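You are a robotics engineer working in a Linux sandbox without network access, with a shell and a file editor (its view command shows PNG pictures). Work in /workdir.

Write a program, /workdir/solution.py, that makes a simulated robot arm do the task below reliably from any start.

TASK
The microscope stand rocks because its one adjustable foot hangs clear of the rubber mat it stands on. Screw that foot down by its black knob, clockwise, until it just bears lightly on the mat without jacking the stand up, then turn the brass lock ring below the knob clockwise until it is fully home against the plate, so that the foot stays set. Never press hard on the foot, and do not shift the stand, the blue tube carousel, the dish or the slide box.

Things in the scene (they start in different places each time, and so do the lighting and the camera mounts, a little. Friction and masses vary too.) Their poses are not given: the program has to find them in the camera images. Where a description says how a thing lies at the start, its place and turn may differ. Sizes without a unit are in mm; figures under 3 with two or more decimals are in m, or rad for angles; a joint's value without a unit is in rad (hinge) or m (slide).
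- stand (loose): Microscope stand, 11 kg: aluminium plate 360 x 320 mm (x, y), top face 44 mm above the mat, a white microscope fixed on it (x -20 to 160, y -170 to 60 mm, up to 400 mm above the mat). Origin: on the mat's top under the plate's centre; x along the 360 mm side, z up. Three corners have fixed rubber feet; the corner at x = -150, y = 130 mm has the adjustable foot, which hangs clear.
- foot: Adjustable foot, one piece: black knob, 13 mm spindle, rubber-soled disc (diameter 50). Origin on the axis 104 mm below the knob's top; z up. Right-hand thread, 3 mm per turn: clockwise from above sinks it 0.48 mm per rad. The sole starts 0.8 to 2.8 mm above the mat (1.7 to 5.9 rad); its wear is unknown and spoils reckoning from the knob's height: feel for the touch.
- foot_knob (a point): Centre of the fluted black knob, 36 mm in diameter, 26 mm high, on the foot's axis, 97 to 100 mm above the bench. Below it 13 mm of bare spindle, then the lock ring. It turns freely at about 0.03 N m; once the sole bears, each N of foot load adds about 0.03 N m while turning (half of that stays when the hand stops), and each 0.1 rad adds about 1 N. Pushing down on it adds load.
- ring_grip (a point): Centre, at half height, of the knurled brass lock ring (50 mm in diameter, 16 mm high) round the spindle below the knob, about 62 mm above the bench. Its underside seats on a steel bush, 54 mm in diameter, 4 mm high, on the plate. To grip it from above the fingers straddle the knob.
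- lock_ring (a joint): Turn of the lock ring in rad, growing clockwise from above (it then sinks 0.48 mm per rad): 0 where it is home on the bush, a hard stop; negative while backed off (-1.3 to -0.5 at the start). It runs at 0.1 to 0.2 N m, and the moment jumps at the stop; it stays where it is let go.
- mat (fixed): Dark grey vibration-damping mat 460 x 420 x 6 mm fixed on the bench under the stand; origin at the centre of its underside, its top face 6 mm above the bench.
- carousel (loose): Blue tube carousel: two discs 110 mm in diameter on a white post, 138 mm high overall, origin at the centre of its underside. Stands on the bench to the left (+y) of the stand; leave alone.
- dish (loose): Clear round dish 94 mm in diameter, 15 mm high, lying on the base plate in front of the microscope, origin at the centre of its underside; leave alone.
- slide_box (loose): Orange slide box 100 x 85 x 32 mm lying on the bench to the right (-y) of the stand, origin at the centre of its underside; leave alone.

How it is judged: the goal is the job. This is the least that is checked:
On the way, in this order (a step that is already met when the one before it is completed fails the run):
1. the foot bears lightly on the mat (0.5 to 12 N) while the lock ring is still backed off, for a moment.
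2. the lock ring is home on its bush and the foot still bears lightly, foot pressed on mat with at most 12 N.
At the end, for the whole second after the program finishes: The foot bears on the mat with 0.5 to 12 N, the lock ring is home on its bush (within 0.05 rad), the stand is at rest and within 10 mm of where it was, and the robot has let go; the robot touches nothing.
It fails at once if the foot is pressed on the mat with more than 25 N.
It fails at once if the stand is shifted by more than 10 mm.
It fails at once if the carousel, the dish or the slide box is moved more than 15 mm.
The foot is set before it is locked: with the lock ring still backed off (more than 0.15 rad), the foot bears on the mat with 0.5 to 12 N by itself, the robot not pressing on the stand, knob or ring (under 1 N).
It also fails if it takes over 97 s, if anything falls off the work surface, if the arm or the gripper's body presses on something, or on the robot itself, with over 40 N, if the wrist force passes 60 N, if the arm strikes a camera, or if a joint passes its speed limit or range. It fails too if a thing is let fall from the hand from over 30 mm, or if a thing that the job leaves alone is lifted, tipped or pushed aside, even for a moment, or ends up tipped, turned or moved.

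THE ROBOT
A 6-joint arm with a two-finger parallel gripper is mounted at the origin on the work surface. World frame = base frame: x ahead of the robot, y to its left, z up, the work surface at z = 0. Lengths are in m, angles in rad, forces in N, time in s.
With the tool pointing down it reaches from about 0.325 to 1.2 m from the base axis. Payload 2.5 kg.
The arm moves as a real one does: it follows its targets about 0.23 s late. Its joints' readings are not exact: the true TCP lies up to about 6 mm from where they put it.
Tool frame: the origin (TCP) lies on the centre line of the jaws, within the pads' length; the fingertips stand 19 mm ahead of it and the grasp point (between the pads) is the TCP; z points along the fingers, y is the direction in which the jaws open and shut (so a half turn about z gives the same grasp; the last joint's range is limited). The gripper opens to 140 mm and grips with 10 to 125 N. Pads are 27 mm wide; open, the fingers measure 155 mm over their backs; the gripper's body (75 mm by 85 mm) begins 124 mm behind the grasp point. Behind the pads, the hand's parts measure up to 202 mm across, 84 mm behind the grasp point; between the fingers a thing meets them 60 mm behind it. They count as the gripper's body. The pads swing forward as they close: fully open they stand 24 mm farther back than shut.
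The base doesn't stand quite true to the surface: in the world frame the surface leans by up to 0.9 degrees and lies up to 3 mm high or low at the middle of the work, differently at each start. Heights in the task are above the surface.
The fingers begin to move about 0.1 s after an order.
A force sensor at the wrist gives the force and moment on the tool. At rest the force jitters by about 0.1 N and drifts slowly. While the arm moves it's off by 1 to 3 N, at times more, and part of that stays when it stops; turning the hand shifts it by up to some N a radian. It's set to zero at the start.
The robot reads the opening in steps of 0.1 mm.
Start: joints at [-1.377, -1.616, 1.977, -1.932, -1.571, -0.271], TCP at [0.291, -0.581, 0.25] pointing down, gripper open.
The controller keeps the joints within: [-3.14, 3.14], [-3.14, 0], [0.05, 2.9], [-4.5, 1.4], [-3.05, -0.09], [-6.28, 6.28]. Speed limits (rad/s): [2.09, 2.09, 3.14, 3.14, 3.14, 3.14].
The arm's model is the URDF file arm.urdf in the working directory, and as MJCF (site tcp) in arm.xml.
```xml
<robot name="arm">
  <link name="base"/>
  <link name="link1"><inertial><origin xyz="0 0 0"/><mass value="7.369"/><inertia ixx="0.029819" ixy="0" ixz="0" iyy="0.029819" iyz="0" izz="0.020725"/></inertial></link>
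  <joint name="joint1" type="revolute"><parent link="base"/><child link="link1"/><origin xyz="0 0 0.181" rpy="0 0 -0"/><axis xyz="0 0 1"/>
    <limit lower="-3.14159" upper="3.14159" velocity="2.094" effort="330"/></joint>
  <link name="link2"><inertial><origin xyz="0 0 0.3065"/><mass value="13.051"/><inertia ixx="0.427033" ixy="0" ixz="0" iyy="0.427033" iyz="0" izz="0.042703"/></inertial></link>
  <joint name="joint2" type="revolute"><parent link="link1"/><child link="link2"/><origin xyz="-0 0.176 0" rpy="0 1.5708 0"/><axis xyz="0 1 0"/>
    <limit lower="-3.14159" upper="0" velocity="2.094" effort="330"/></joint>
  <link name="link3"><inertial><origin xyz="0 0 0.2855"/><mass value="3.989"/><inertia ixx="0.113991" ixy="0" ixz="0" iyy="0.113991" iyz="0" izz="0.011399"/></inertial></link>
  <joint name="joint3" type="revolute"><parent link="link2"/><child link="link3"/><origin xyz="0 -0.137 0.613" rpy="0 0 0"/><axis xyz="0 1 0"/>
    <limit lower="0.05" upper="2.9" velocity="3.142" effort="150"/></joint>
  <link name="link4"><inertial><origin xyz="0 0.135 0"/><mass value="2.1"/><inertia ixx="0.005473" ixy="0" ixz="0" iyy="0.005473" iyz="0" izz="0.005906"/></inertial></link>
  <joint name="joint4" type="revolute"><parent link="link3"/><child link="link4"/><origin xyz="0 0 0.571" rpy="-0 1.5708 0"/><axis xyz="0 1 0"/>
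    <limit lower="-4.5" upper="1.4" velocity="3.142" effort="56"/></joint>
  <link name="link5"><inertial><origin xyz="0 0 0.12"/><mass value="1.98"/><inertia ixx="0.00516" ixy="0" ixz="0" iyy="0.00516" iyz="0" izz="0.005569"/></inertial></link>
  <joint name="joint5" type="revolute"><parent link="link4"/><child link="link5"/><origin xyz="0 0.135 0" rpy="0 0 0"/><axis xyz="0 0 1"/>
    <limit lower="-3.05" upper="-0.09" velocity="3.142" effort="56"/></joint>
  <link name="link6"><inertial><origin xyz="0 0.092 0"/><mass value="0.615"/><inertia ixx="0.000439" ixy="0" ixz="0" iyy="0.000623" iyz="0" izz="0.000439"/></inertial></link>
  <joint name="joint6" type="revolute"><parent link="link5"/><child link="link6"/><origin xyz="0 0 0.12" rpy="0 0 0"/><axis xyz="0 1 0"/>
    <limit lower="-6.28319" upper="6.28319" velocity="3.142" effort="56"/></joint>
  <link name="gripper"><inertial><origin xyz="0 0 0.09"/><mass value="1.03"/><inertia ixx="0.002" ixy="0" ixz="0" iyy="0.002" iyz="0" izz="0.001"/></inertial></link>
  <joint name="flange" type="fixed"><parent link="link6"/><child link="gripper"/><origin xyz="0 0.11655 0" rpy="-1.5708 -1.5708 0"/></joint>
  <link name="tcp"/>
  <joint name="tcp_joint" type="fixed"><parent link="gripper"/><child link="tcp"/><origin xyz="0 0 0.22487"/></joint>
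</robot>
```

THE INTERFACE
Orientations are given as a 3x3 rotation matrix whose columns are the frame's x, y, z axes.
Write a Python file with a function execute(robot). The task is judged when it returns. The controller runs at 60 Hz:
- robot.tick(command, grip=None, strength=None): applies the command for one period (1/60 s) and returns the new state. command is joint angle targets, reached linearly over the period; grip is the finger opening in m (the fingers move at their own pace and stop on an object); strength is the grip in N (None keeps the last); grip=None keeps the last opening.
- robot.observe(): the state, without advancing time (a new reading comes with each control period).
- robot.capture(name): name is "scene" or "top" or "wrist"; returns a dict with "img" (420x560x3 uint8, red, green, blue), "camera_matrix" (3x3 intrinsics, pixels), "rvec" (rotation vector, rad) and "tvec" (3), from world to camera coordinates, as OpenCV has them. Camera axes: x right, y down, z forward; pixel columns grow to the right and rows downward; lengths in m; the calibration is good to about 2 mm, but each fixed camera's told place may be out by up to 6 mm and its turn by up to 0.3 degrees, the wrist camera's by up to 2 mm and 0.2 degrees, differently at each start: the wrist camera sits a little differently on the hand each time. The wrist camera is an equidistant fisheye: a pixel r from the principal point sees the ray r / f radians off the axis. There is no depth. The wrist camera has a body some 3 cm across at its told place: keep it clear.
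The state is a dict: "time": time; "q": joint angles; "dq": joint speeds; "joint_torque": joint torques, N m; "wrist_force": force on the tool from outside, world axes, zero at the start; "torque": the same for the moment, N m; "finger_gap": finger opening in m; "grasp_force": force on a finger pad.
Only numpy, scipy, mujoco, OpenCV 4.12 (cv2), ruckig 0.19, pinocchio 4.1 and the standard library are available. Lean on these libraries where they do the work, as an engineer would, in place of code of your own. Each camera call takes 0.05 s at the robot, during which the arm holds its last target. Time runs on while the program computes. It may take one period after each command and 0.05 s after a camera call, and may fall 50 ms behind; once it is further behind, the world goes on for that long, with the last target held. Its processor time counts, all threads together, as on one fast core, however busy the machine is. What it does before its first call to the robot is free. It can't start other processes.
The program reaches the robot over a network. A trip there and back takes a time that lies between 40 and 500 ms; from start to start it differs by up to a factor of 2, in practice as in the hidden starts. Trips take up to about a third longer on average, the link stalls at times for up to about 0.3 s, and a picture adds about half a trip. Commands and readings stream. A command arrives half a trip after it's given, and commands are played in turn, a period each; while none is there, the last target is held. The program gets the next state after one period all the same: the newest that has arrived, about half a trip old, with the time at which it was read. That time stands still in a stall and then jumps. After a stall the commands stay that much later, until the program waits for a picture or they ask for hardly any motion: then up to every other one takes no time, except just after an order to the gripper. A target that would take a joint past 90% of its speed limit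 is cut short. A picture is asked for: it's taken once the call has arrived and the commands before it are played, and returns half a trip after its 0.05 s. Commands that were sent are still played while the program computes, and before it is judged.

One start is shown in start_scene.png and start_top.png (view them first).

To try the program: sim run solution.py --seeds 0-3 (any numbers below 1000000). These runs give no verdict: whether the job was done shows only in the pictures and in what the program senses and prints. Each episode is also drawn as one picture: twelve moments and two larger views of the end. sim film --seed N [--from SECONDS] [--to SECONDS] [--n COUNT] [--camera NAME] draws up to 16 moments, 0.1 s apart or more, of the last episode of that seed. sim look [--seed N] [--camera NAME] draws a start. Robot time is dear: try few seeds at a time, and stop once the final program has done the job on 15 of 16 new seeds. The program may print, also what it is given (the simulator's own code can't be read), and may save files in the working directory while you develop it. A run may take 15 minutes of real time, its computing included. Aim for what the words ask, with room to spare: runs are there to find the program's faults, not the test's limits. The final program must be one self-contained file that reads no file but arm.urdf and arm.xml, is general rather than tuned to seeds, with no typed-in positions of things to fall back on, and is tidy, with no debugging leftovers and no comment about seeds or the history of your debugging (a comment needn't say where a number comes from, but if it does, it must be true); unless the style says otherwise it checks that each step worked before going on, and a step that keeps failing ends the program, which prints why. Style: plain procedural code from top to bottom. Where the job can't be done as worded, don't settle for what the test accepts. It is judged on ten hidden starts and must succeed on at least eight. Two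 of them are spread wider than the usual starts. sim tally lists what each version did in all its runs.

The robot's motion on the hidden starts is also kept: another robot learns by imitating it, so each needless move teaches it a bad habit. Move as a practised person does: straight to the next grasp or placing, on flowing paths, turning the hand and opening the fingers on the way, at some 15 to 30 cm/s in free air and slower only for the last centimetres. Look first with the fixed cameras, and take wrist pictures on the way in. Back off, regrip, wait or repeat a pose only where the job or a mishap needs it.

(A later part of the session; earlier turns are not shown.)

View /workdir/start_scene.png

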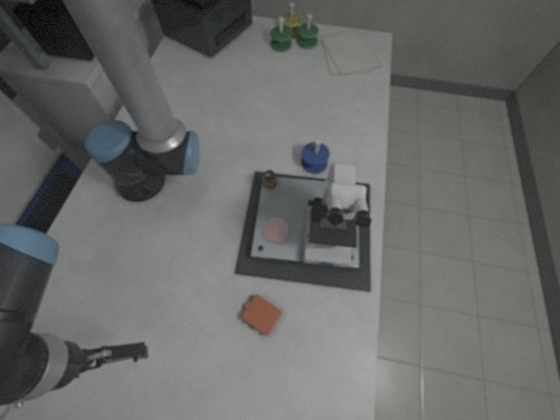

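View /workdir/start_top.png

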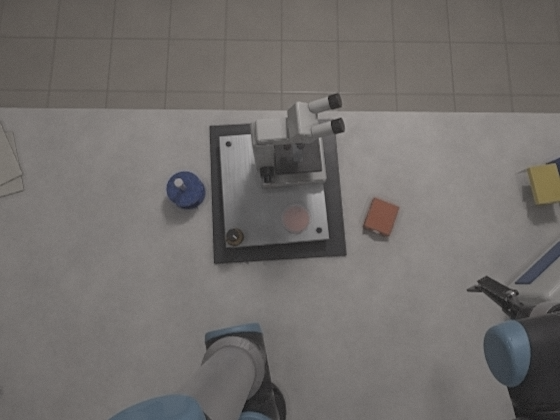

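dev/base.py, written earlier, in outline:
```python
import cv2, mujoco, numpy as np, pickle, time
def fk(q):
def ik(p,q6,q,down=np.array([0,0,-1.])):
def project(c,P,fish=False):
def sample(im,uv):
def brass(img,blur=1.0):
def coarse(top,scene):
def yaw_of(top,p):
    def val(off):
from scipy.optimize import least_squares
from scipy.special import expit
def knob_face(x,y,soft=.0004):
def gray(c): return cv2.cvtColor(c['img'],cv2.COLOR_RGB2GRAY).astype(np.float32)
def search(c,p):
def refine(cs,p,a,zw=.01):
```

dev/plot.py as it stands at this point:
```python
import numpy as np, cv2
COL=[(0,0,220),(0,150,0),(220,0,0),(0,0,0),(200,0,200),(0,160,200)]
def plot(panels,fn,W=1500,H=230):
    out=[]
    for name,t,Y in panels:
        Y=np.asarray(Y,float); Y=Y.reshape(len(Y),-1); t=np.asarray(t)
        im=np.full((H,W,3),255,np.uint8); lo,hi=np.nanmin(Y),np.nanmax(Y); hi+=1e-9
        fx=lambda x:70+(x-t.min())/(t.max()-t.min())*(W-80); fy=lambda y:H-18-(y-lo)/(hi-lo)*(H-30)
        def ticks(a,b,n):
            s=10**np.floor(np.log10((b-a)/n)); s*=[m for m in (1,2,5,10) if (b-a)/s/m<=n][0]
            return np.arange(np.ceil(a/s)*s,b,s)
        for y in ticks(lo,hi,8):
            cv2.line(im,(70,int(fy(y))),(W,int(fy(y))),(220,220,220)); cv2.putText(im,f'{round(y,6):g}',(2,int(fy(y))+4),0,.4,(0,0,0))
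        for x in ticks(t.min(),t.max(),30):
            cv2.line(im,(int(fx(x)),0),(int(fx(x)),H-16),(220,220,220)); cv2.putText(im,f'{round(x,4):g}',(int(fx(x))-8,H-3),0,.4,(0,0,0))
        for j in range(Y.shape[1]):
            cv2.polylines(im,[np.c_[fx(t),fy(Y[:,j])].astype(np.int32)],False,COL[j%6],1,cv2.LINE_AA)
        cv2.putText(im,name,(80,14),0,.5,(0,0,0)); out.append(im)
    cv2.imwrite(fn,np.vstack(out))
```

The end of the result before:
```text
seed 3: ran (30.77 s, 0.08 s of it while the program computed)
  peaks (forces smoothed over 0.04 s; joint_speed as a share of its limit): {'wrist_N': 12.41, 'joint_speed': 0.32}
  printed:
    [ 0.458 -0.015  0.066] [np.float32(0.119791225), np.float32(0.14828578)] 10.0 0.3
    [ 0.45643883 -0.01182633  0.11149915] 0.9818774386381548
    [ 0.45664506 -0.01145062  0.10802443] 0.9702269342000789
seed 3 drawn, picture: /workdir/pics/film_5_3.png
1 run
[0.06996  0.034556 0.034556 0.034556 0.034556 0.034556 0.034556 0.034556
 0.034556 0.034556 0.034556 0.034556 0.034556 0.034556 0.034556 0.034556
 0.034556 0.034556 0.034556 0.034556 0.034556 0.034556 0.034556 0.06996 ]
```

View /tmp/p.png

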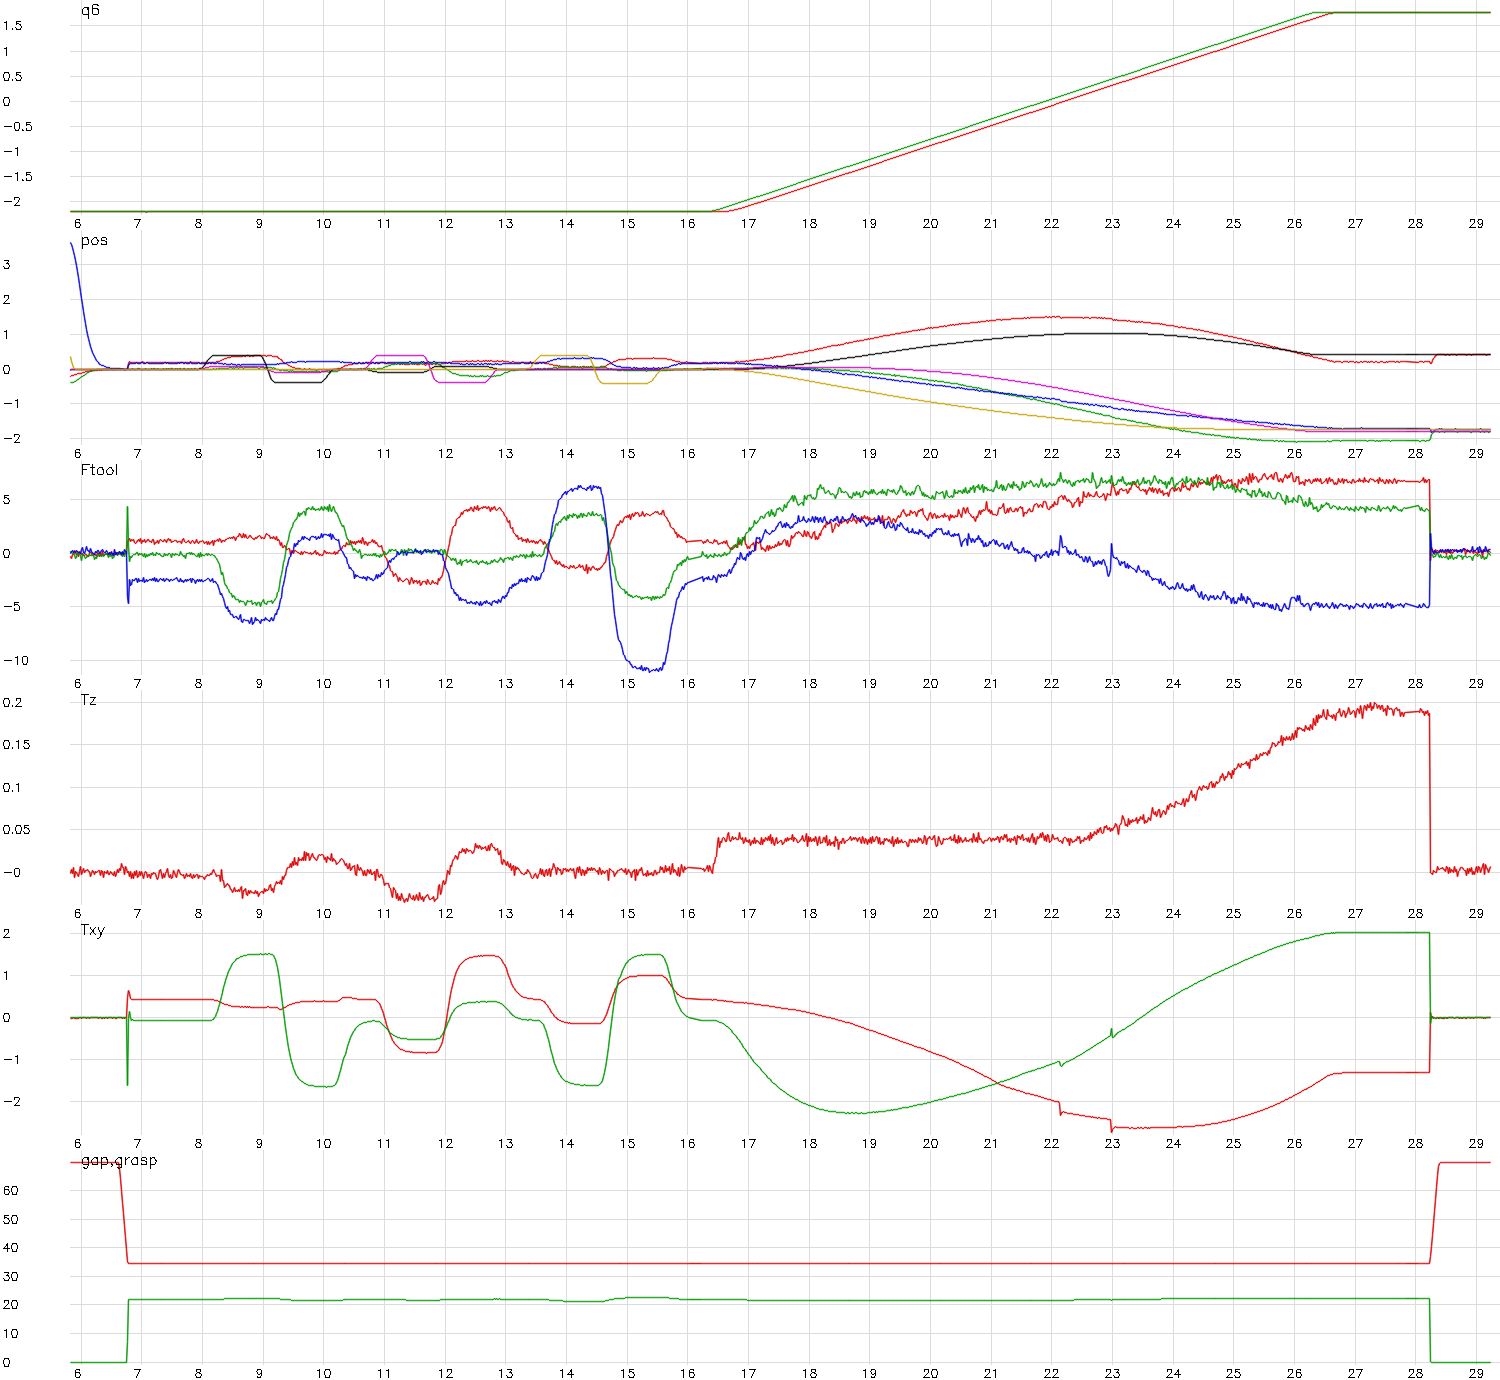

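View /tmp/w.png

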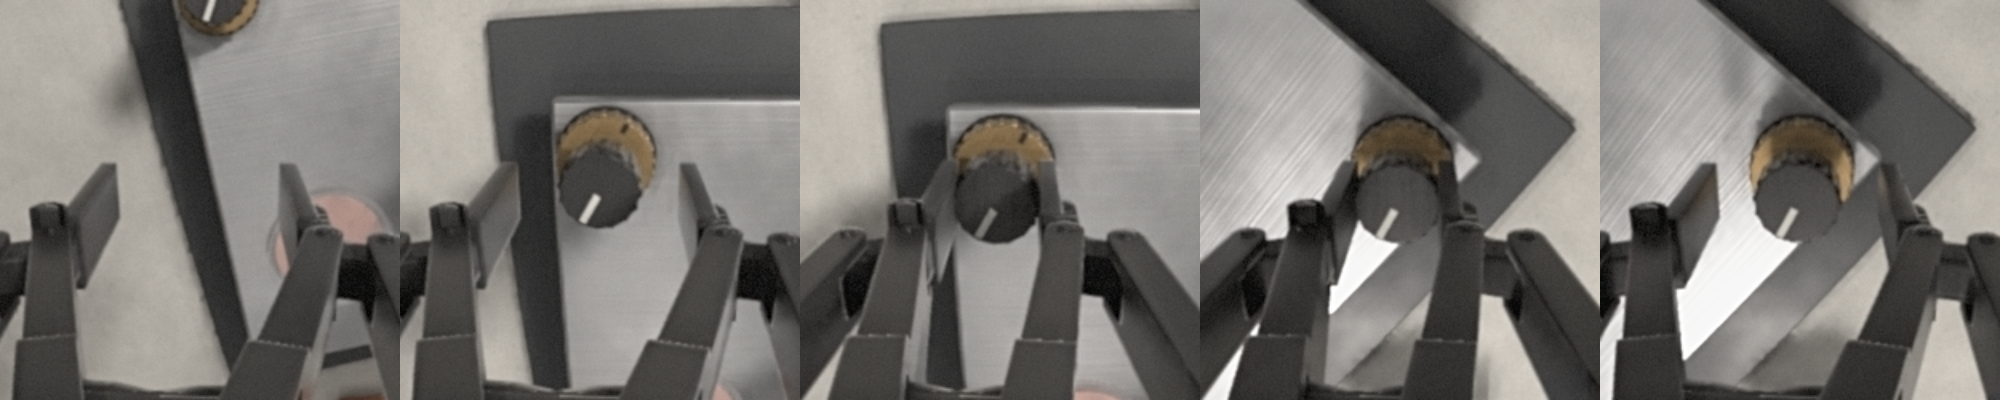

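```bash
cd /workdir; cat > dev/v5.py <<'E'
import sys; sys.path.insert(0,'dev')
from base import *; from plot import plot
import glob
np.set_printoptions(precision=4,suppress=True,linewidth=150)
f=sorted(glob.glob('dev/p2_*'))[-1]
o=pickle.load(open(f,'rb')); L=o['log']; t=np.array([r['time'] for _,r in L]); g=lambda k:np.array([r[k] for _,r in L])
F=g('wrist_force');T=g('torque'); z=(t>6.3)&(t<6.6); F=F-F[z].mean(0); T=T-T[z].mean(0)
pm=(np.array([fk(q)[0] for q in g('q')])-o['G'])*1000; pc=(np.array([fk(c)[0] for c,_ in L])-o['G'])*1000
m=(t>7.2)&(t<16.2); A=np.c_[F,np.ones(len(F))]
print('pm vs F\n',np.linalg.lstsq(A[m],pm[m],rcond=None)[0].T)
print('T vs F\n',np.linalg.lstsq(A[m],T[m],rcond=None)[0].T)
m2=(t>17)&(t<28); print('T vs F turning\n',np.linalg.lstsq(A[m2],T[m2],rcond=None)[0].T)
print(fk(g('q')[m][0])[1])
m=t>6.5
P=[]
for lev in (.225,.341):
    M=T-np.cross([0,0,-lev],F); P.append((f'M {lev}',t[m],cv2.blur(M[m,:2],(1,15))))
P.append(('F',t[m],F[m])); P.append(('pm',t[m],pm[m])); 
th=g('q')[:,5]+2.2
P.append(('z+pitch',t[m],pm[m,2]+.477*th[m]))
P.append(('jt6',t[m],g('joint_torque')[m,5]))
plot(P,'/tmp/p.png')
m=(t>16.3)&(t<22); B=np.c_[np.ones(len(t)),np.cos(th),np.sin(th),F]
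for i in range(3):
    y=pm[:,i]+(.477*th if i==2 else 0); c,r,*_=np.linalg.lstsq(B[m],y[m],rcond=None); print(c,np.sqrt(r/m.sum()))
E
python dev/v5.py
```

View /tmp/p.png

```text
pm vs F
 [[-0.0562  0.0013 -0.014   0.2048]
 [-0.0086 -0.0562  0.001   0.0414]
 [-0.0112  0.0044 -0.0234  0.2212]]
T vs F
 [[ 0.0039  0.3455  0.0022  0.0488]
 [-0.3416 -0.0026  0.0092 -0.1763]
 [ 0.0038  0.0099 -0.0001 -0.008 ]]
T vs F turning
 [[ 0.0538  0.2634  0.0046 -0.2217]
 [-0.2278  0.0409  0.1427 -0.2871]
 [-0.0043  0.0075  0.0126  0.1036]]
[[-0.2118  0.9773  0.0004]
 [ 0.9773  0.2118  0.    ]
 [-0.0001  0.0004 -1.    ]]
[ 0.6352 -0.4779  0.7462 -0.0064  0.0021  0.0087] [0.0075]
[-0.8707  0.8722  0.368  -0.0063 -0.007   0.0054] [0.0097]
[ 0.2099 -0.011  -0.0796  0.0068  0.001  -0.0104] [0.0077]
```

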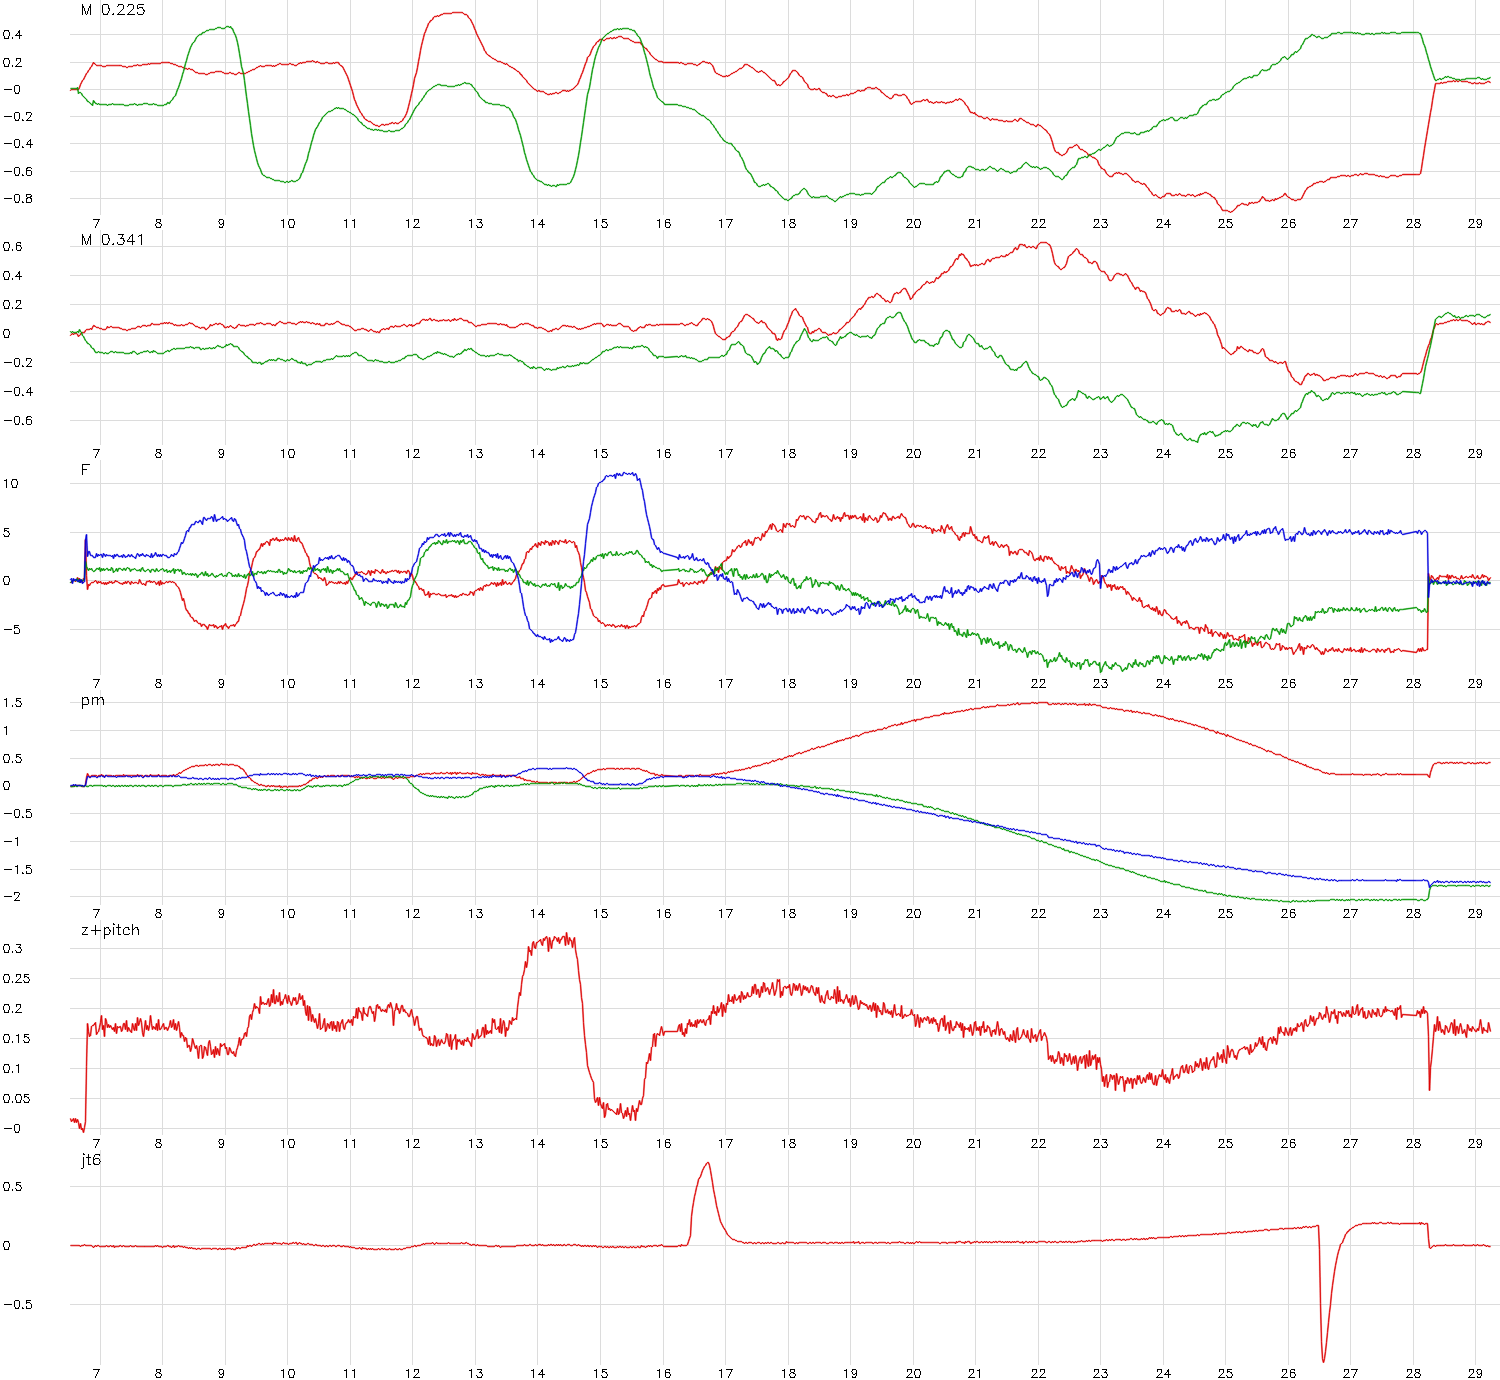

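```bash
cd /workdir; cat > dev/probe3.py <<'E'
import sys; sys.path.insert(0,'/workdir/dev')
from base import *
def execute(robot):
    log=[]; pics=[]
    top=robot.capture('top'); scene=robot.capture('scene')
    p,v,_=coarse(top,scene); yaw,ys=yaw_of(top,p); print(p,v,np.degrees(yaw),ys)
    q=np.array(robot.observe()['q']); st={'q':q}
    def tick(qc,g=None,s=None):
        r=robot.tick(qc,g,s); st['q']=qc; log.append((qc.copy(),r)); return r
    def move(pts,q6,T,g=None):
        p0=fk(st['q'])[0]; a=st['q'][5]; n=int(T*60); P=[p0]+pts
        for i in range(1,n+1):
            u=i/n; s=u**3*(10-15*u+6*u*u); Q=P
            while len(Q)>1: Q=[x+(y-x)*s for x,y in zip(Q,Q[1:])]
            tick(ik(Q[0],a+(q6-a)*s,st['q']),g)
    def hold(T,g=None,s=None):
        for i in range(int(T*60)): tick(st['q'],g,s)
    def snap():
        c=robot.capture('wrist'); c['s']=robot.observe(); c['qc']=st['q']; pics.append(c); return c
    ex=np.array([np.cos(yaw),np.sin(yaw),0]); ey=np.array([-ex[1],ex[0],0])
    k=np.array([p[0],p[1],0]); Z=np.array([0,0,1.])
    move([k-.1*ex-.35*ey+.27*Z,k-.02*ex-.08*ey+.19*Z],-2.2,3.5,.07); c1=snap()
    v,K,a=search(c1,k+.1115*Z); K,a,sc=refine([c1],K,a,1.); print(K,sc)
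    move([K+.07*Z,K+.002*Z],-2.2,1.2); c2=snap()
    K,a,sc=refine([c1,c2],K,a,.002); print(K,sc)
    G=K+.002*Z
    move([G],-2.2,.4); hold(.5)
    b=np.mean([np.r_[r['wrist_force'],r['torque']] for _,r in log[-10:]],0)
    hold(1.,.02,15)
    R=fk(st['q'])[1]
    for d in (R[:,1],R[:,0]):
        for i in range(121):
            tick(ik(G,-2.2,st['q'],-Z+d*.005*np.sin(i/60*np.pi)))
        hold(.4)
    # Kalman follower: columns = xy, tilt (complex) ; z real
    q6=-2.2; Ts=[]; est=[]
    x=np.array([[G[0]+1j*G[1],0,G[2]],[0,0,0]],complex); P=np.diag([1.,1.]).astype(complex); w=0; hit=None
    for i in range(1500):
        r=log[-1][1]; W=np.r_[r['wrist_force'],r['torque']]-b; F=W[:3]; M=W[3:]-np.cross([0,0,-.341],F)
        pm,Rm=fk(r['q']); th=r['q'][5]+2.2
        pr=pm+F*[4e-5,4e-5,1.5e-5]; d=Rm[:,2]+np.cross(M,Rm[:,2])*.006
        y=np.array([pr[0]+1j*pr[1],d[0]+1j*d[1]]); h=np.array([1,np.exp(-1j*th)])
        P+=np.eye(2)*1e-5; Kg=P@h.conj()/((h@P@h.conj()).real+.02)
        x[:,:2]+=np.outer(Kg,y-h@x[:,:2]); P-=np.outer(Kg,h@P)
        x[0,2]+=.05*(pr[2]+.000477*th-x[0,2])
        Ts.append(W[5])
        if hit is None and (np.mean(Ts[-10:])>.24 or np.linalg.norm(F)>25): hit=i
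        if hit is not None and i>hit+120: break
        w=np.clip(.4*(i>30 and hit is None),w-.02,w+.02); q6+=w/60
        c=np.array([1,np.exp(-1j*(q6+2.2))])@x[:,:2]
        tick(ik(np.array([c[0].real,c[0].imag,x[0,2].real-.000477*(q6+2.2)]),q6,st['q'],np.array([c[1].real,c[1].imag,-1]))); est.append(x.copy())
    print(x)
    pz,Rz=fk(st['q'])
    for i in range(180):
        tick(ik(pz+Z*.0006*np.sin(i/180*np.pi),q6,st['q'],Rz[:,2]))
    hold(.5); snap(); hold(1.,.07); snap()
    pickle.dump(dict(log=log,pics=pics,top=top,scene=scene,p=p,yaw=yaw,G=G,b=b),open(f'/workdir/dev/p3_{int(time.time()*1000)}.pkl','wb'))
E
sim run dev/probe3.py --seeds 3; cat > dev/v6.py <<'E'
import sys; sys.path.insert(0,'dev')
from base import *; from plot import plot
import glob
f=sorted(glob.glob('dev/p3_*'))[-1]
o=pickle.load(open(f,'rb')); L=[l for l in o['log'] if l[1]['time']>6.2]; t=np.array([r['time'] for _,r in L]); g=lambda k:np.array([r[k] for _,r in L])
F=g('wrist_force')-o['b'][:3];T=g('torque')-o['b'][3:]; M=T-np.cross([0,0,-.341],F)
Rs=np.array([fk(q)[1] for q in g('q')]); 
pm=np.array([fk(q)[0] for q in g('q')])-o['G']; th=g('q')[:,5]+2.2
plot([('q6',t,th),('pos',t,pm*1000),('tilt mrad',t,Rs[:,:2,2]*1000),('F',t,F),('Tz',t,T[:,2]),('M',t,cv2.blur(M[:,:2],(1,9))),('z+pitch',t,pm[:,2]*1000+.477*th)],'/tmp/p.png',H=210)
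E
python dev/v6.py
```

View /tmp/p.png

```text
seed 3: ran (32.71 s, 0.08 s of it while the program computed)
  peaks (forces smoothed over 0.04 s; joint_speed as a share of its limit): {'wrist_N': 14.42, 'joint_speed': 0.32}
  printed:
    [ 0.458 -0.015  0.066] [np.float32(0.119791225), np.float32(0.14828578)] 10.0 0.3
    [ 0.45643883 -0.01182633  0.11149915] 0.9818774386381548
    [ 0.45666735 -0.01144535  0.1082559 ] 0.9707857702010663
    [[ 4.56961342e-01-0.01263302j  1.01976396e-02+0.00049282j
       1.10607971e-01+0.j        ]
     [-1.57253073e-04+0.00114724j -9.04194239e-03+0.00113113j
       0.00000000e+00+0.j        ]]
seed 3 drawn, picture: /workdir/pics/film_6_3.png
1 run
```

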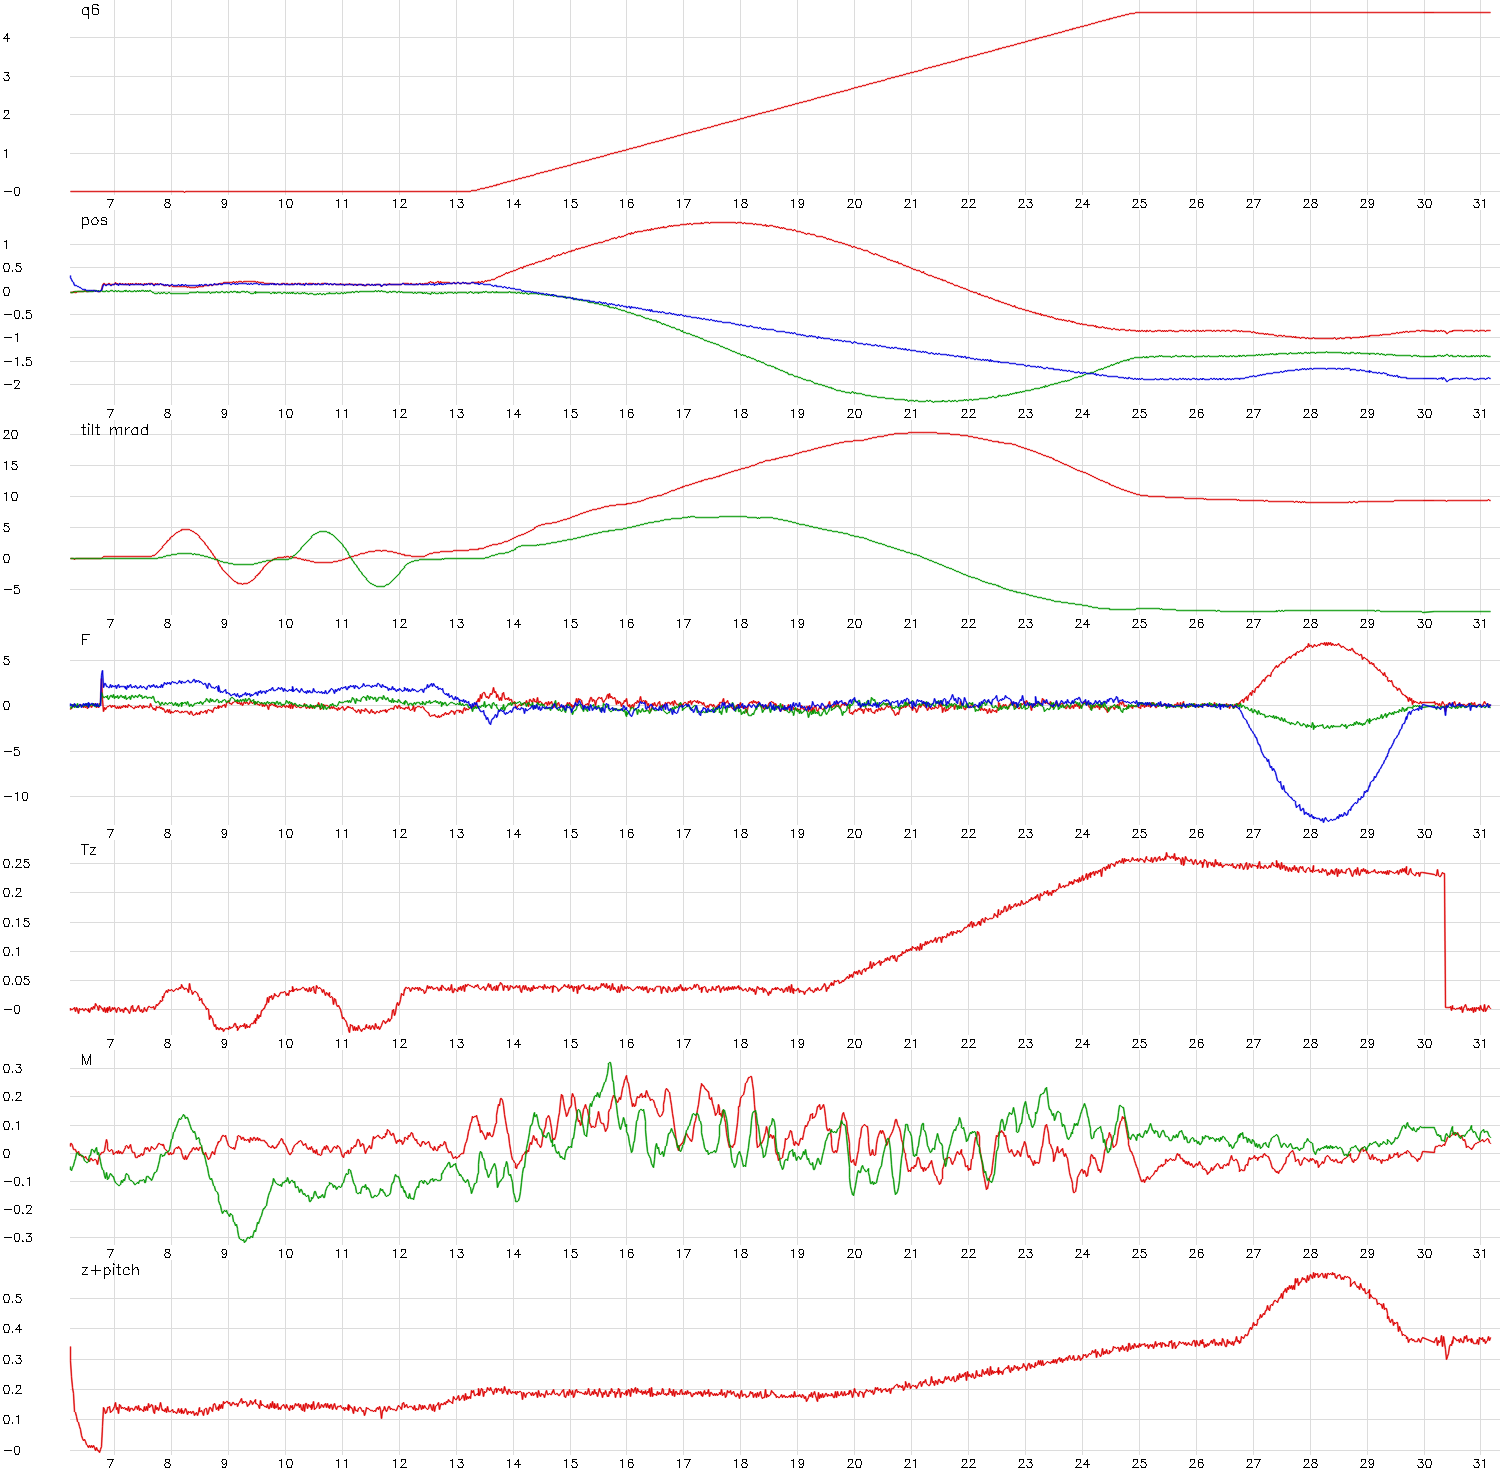

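```bash
cd /workdir; python - <<'E'
s=open('dev/probe3.py').read()
a=s.index("    for d in (R[:,1],R[:,0]):"); b=s.index("    # Kalman")
s=s[:a]+s[b:]
a=s.index("    for i in range(1500):"); b=s.index("    hold(.5); snap(); hold(1.,.07)")
s=s[:a]+'''    Fd=0; touch=None; free=None
    for i in range(2700):
        r=log[-1][1]; W=np.r_[r['wrist_force'],r['torque']]-b; F=W[:3]; M=W[3:]-np.cross([0,0,-.341],F)
        pm,Rm=fk(r['q']); th=r['q'][5]+2.2
        pr=pm+(F-[0,0,Fd])*[4e-5,4e-5,1.5e-5]; d=Rm[:,2]+np.cross(M,Rm[:,2])*.006
        y=np.array([pr[0]+1j*pr[1],d[0]+1j*d[1]]); h=np.array([1,np.exp(-1j*th)])
        P+=np.eye(2)*3e-5; Kg=P@h.conj()/((h@P@h.conj()).real+.02)
        x[:,:2]+=np.outer(Kg,y-h@x[:,:2]); P-=np.outer(Kg,h@P)
        x[0,2]+=.08*(pr[2]+.000477*th-x[0,2])
        Ts.append(W[5]); wd=.5*(i>30); Fd=0
        if 90<i<90+360: wd=.15; Fd=16*np.sin((i-90)/180*np.pi)
        if touch is None and i>480 and np.mean(Ts[-10:])>.09: touch=i
        if touch:
            j=i-touch
            if j<400: wd=.08; Fd=16*np.sin(max(0,j-40)/180*np.pi)
            elif j<440: wd=.6
            elif j<520: wd=0
            else: break
        if np.linalg.norm(F)>25: break
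        w=np.clip(wd,w-.04,w+.04); q6+=w/60
        c=np.array([1,np.exp(-1j*(q6+2.2))])@x[:,:2]
        tick(ik(np.array([c[0].real,c[0].imag,x[0,2].real-.000477*(q6+2.2)]),q6,st['q'],np.array([c[1].real,c[1].imag,-1])))
'''+s[b:]
s=s.replace("hold(1.,.02,15)","hold(1.,.02,25)")
open('dev/probe4.py','w').write(s)
E
sim run dev/probe4.py --seeds 5; python dev/v6.py
```

View /tmp/p.png

```text
seed 5: ran (34.92 s, 0.07 s of it while the program computed)
  peaks (forces smoothed over 0.04 s; joint_speed as a share of its limit): {'wrist_N': 15.23, 'joint_speed': 0.45}
  printed:
    [0.425 0.174 0.066] [np.float32(0.13793777), np.float32(0.19994089)] -13.0 0.3
    [0.4278569  0.17629209 0.11149966] 0.9934294480255066
    [0.42765044 0.17627691 0.11246562] 0.9919667256401496
seed 5 drawn, picture: /workdir/pics/film_7_5.png
1 run
```

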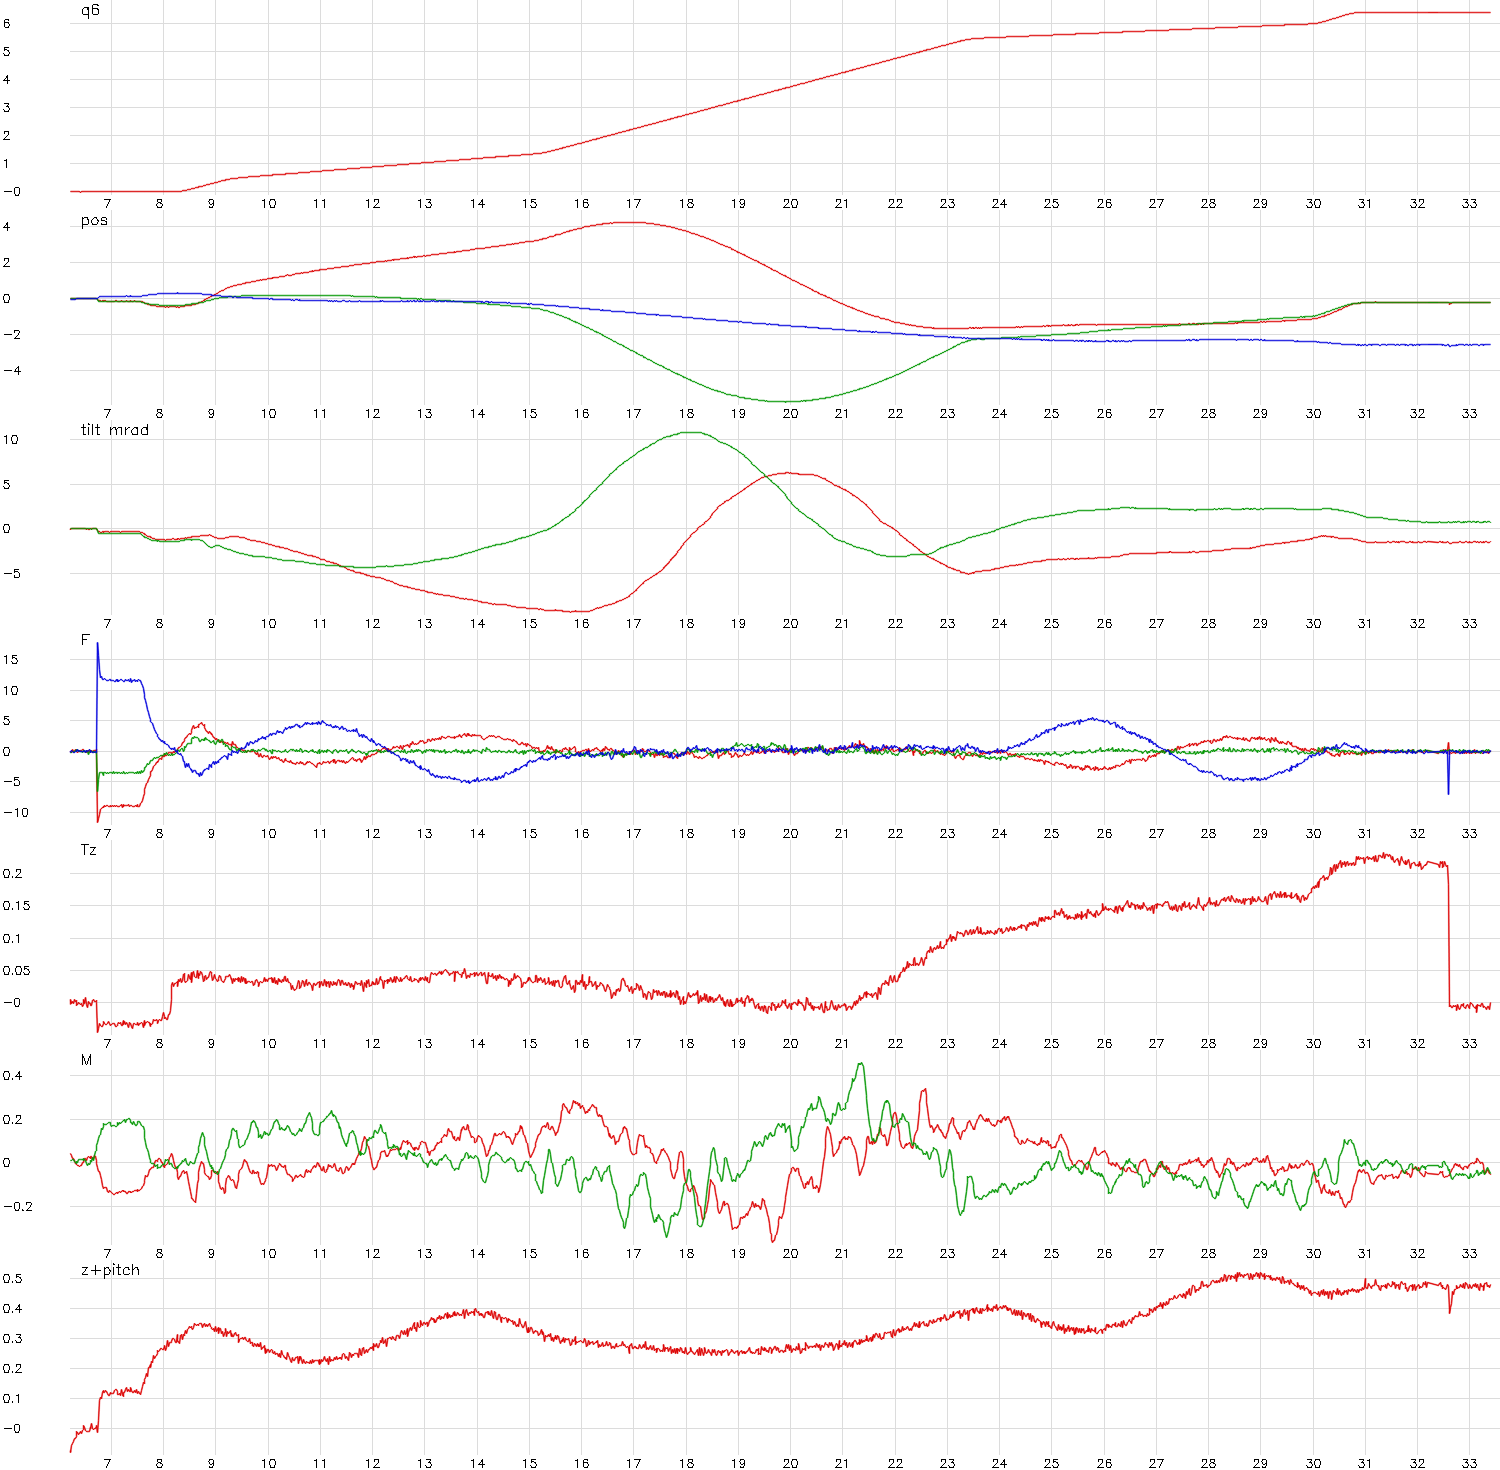

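```bash
cd /workdir; cat > dev/v7.py <<'E'
import sys; sys.path.insert(0,'dev')
from base import *; from plot import plot
import glob
np.set_printoptions(precision=4,suppress=True,linewidth=150)
P=[]
for f in sorted(glob.glob('dev/p3_*')):
    o=pickle.load(open(f,'rb')); L=[l for l in o['log'] if l[1]['time']>6.2]; t=np.array([r['time'] for _,r in L]); g=lambda k:np.array([r[k] for _,r in L])
    F=g('wrist_force')-o['b'][:3];T=g('torque')-o['b'][3:]
    Rs=np.array([fk(q)[1] for q in g('q')]); pm=np.array([fk(q)[0] for q in g('q')])-o['G']; th=g('q')[:,5]+2.2
    Tt=-np.einsum('ni,ni->n',T,Rs[:,:,2]); j=g('joint_torque')[:,5]
    sm=lambda x:cv2.blur(x.reshape(-1,1),(1,9)).ravel()
    P.append(('Tz,Ttool,jt6',t,np.clip(np.c_[sm(T[:,2]),sm(Tt),sm(j)],-.05,.3)))
    P.append(('Ttool-jt6',t,np.clip(sm(Tt-j),-.06,.06)))
m=(t>9.8)&(t<21); B=np.c_[np.ones(len(t)),np.exp(-1j*th)]; ce=np.linalg.lstsq(B[m],(pm[:,0]+1j*pm[:,1])[m],rcond=None)[0]; print(ce*1000)
r=-ce[1]*np.exp(-1j*th); Tc=r.real*F[:,1]-r.imag*F[:,0]
u=np.array([-.655,.756]); a=o['yaw']; u=np.array([[np.cos(a),-np.sin(a)],[np.sin(a),np.cos(a)]])@u
Feq=F[:,2]-.5*F[:,:2]@u
for name,m in (('free',(t>9.9)&(t<15.1)),('bear',(t>24)&(t<29.8))):
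    B=np.c_[np.ones(len(t)),th,Feq]
    print(name,'Feq amp',np.ptp(sm(Feq)[m])/2)
    for n,y in (('Ttool',Tt-Tc),('jt',j-Tc),('z',pm[:,2]*1000+.477*th)): print(n,np.linalg.lstsq(B[m],y[m],rcond=None)[0])
plot(P,'/tmp/p.png',H=300)
E
python dev/v7.py
```

View /tmp/p.png

```text
[ 1.1427-2.7708j -1.7148+2.4749j]
free Feq amp 4.281625471904141
Ttool [ 0.0486 -0.014  -0.0005]
jt [0.0009 0.0332 0.0018]
z [ 0.297   0.0039 -0.0188]
bear Feq amp 4.456943247618269
Ttool [-0.5989  0.1298  0.0018]
jt [-0.4224  0.1014  0.0001]
z [ 0.0554  0.0632 -0.0194]
```

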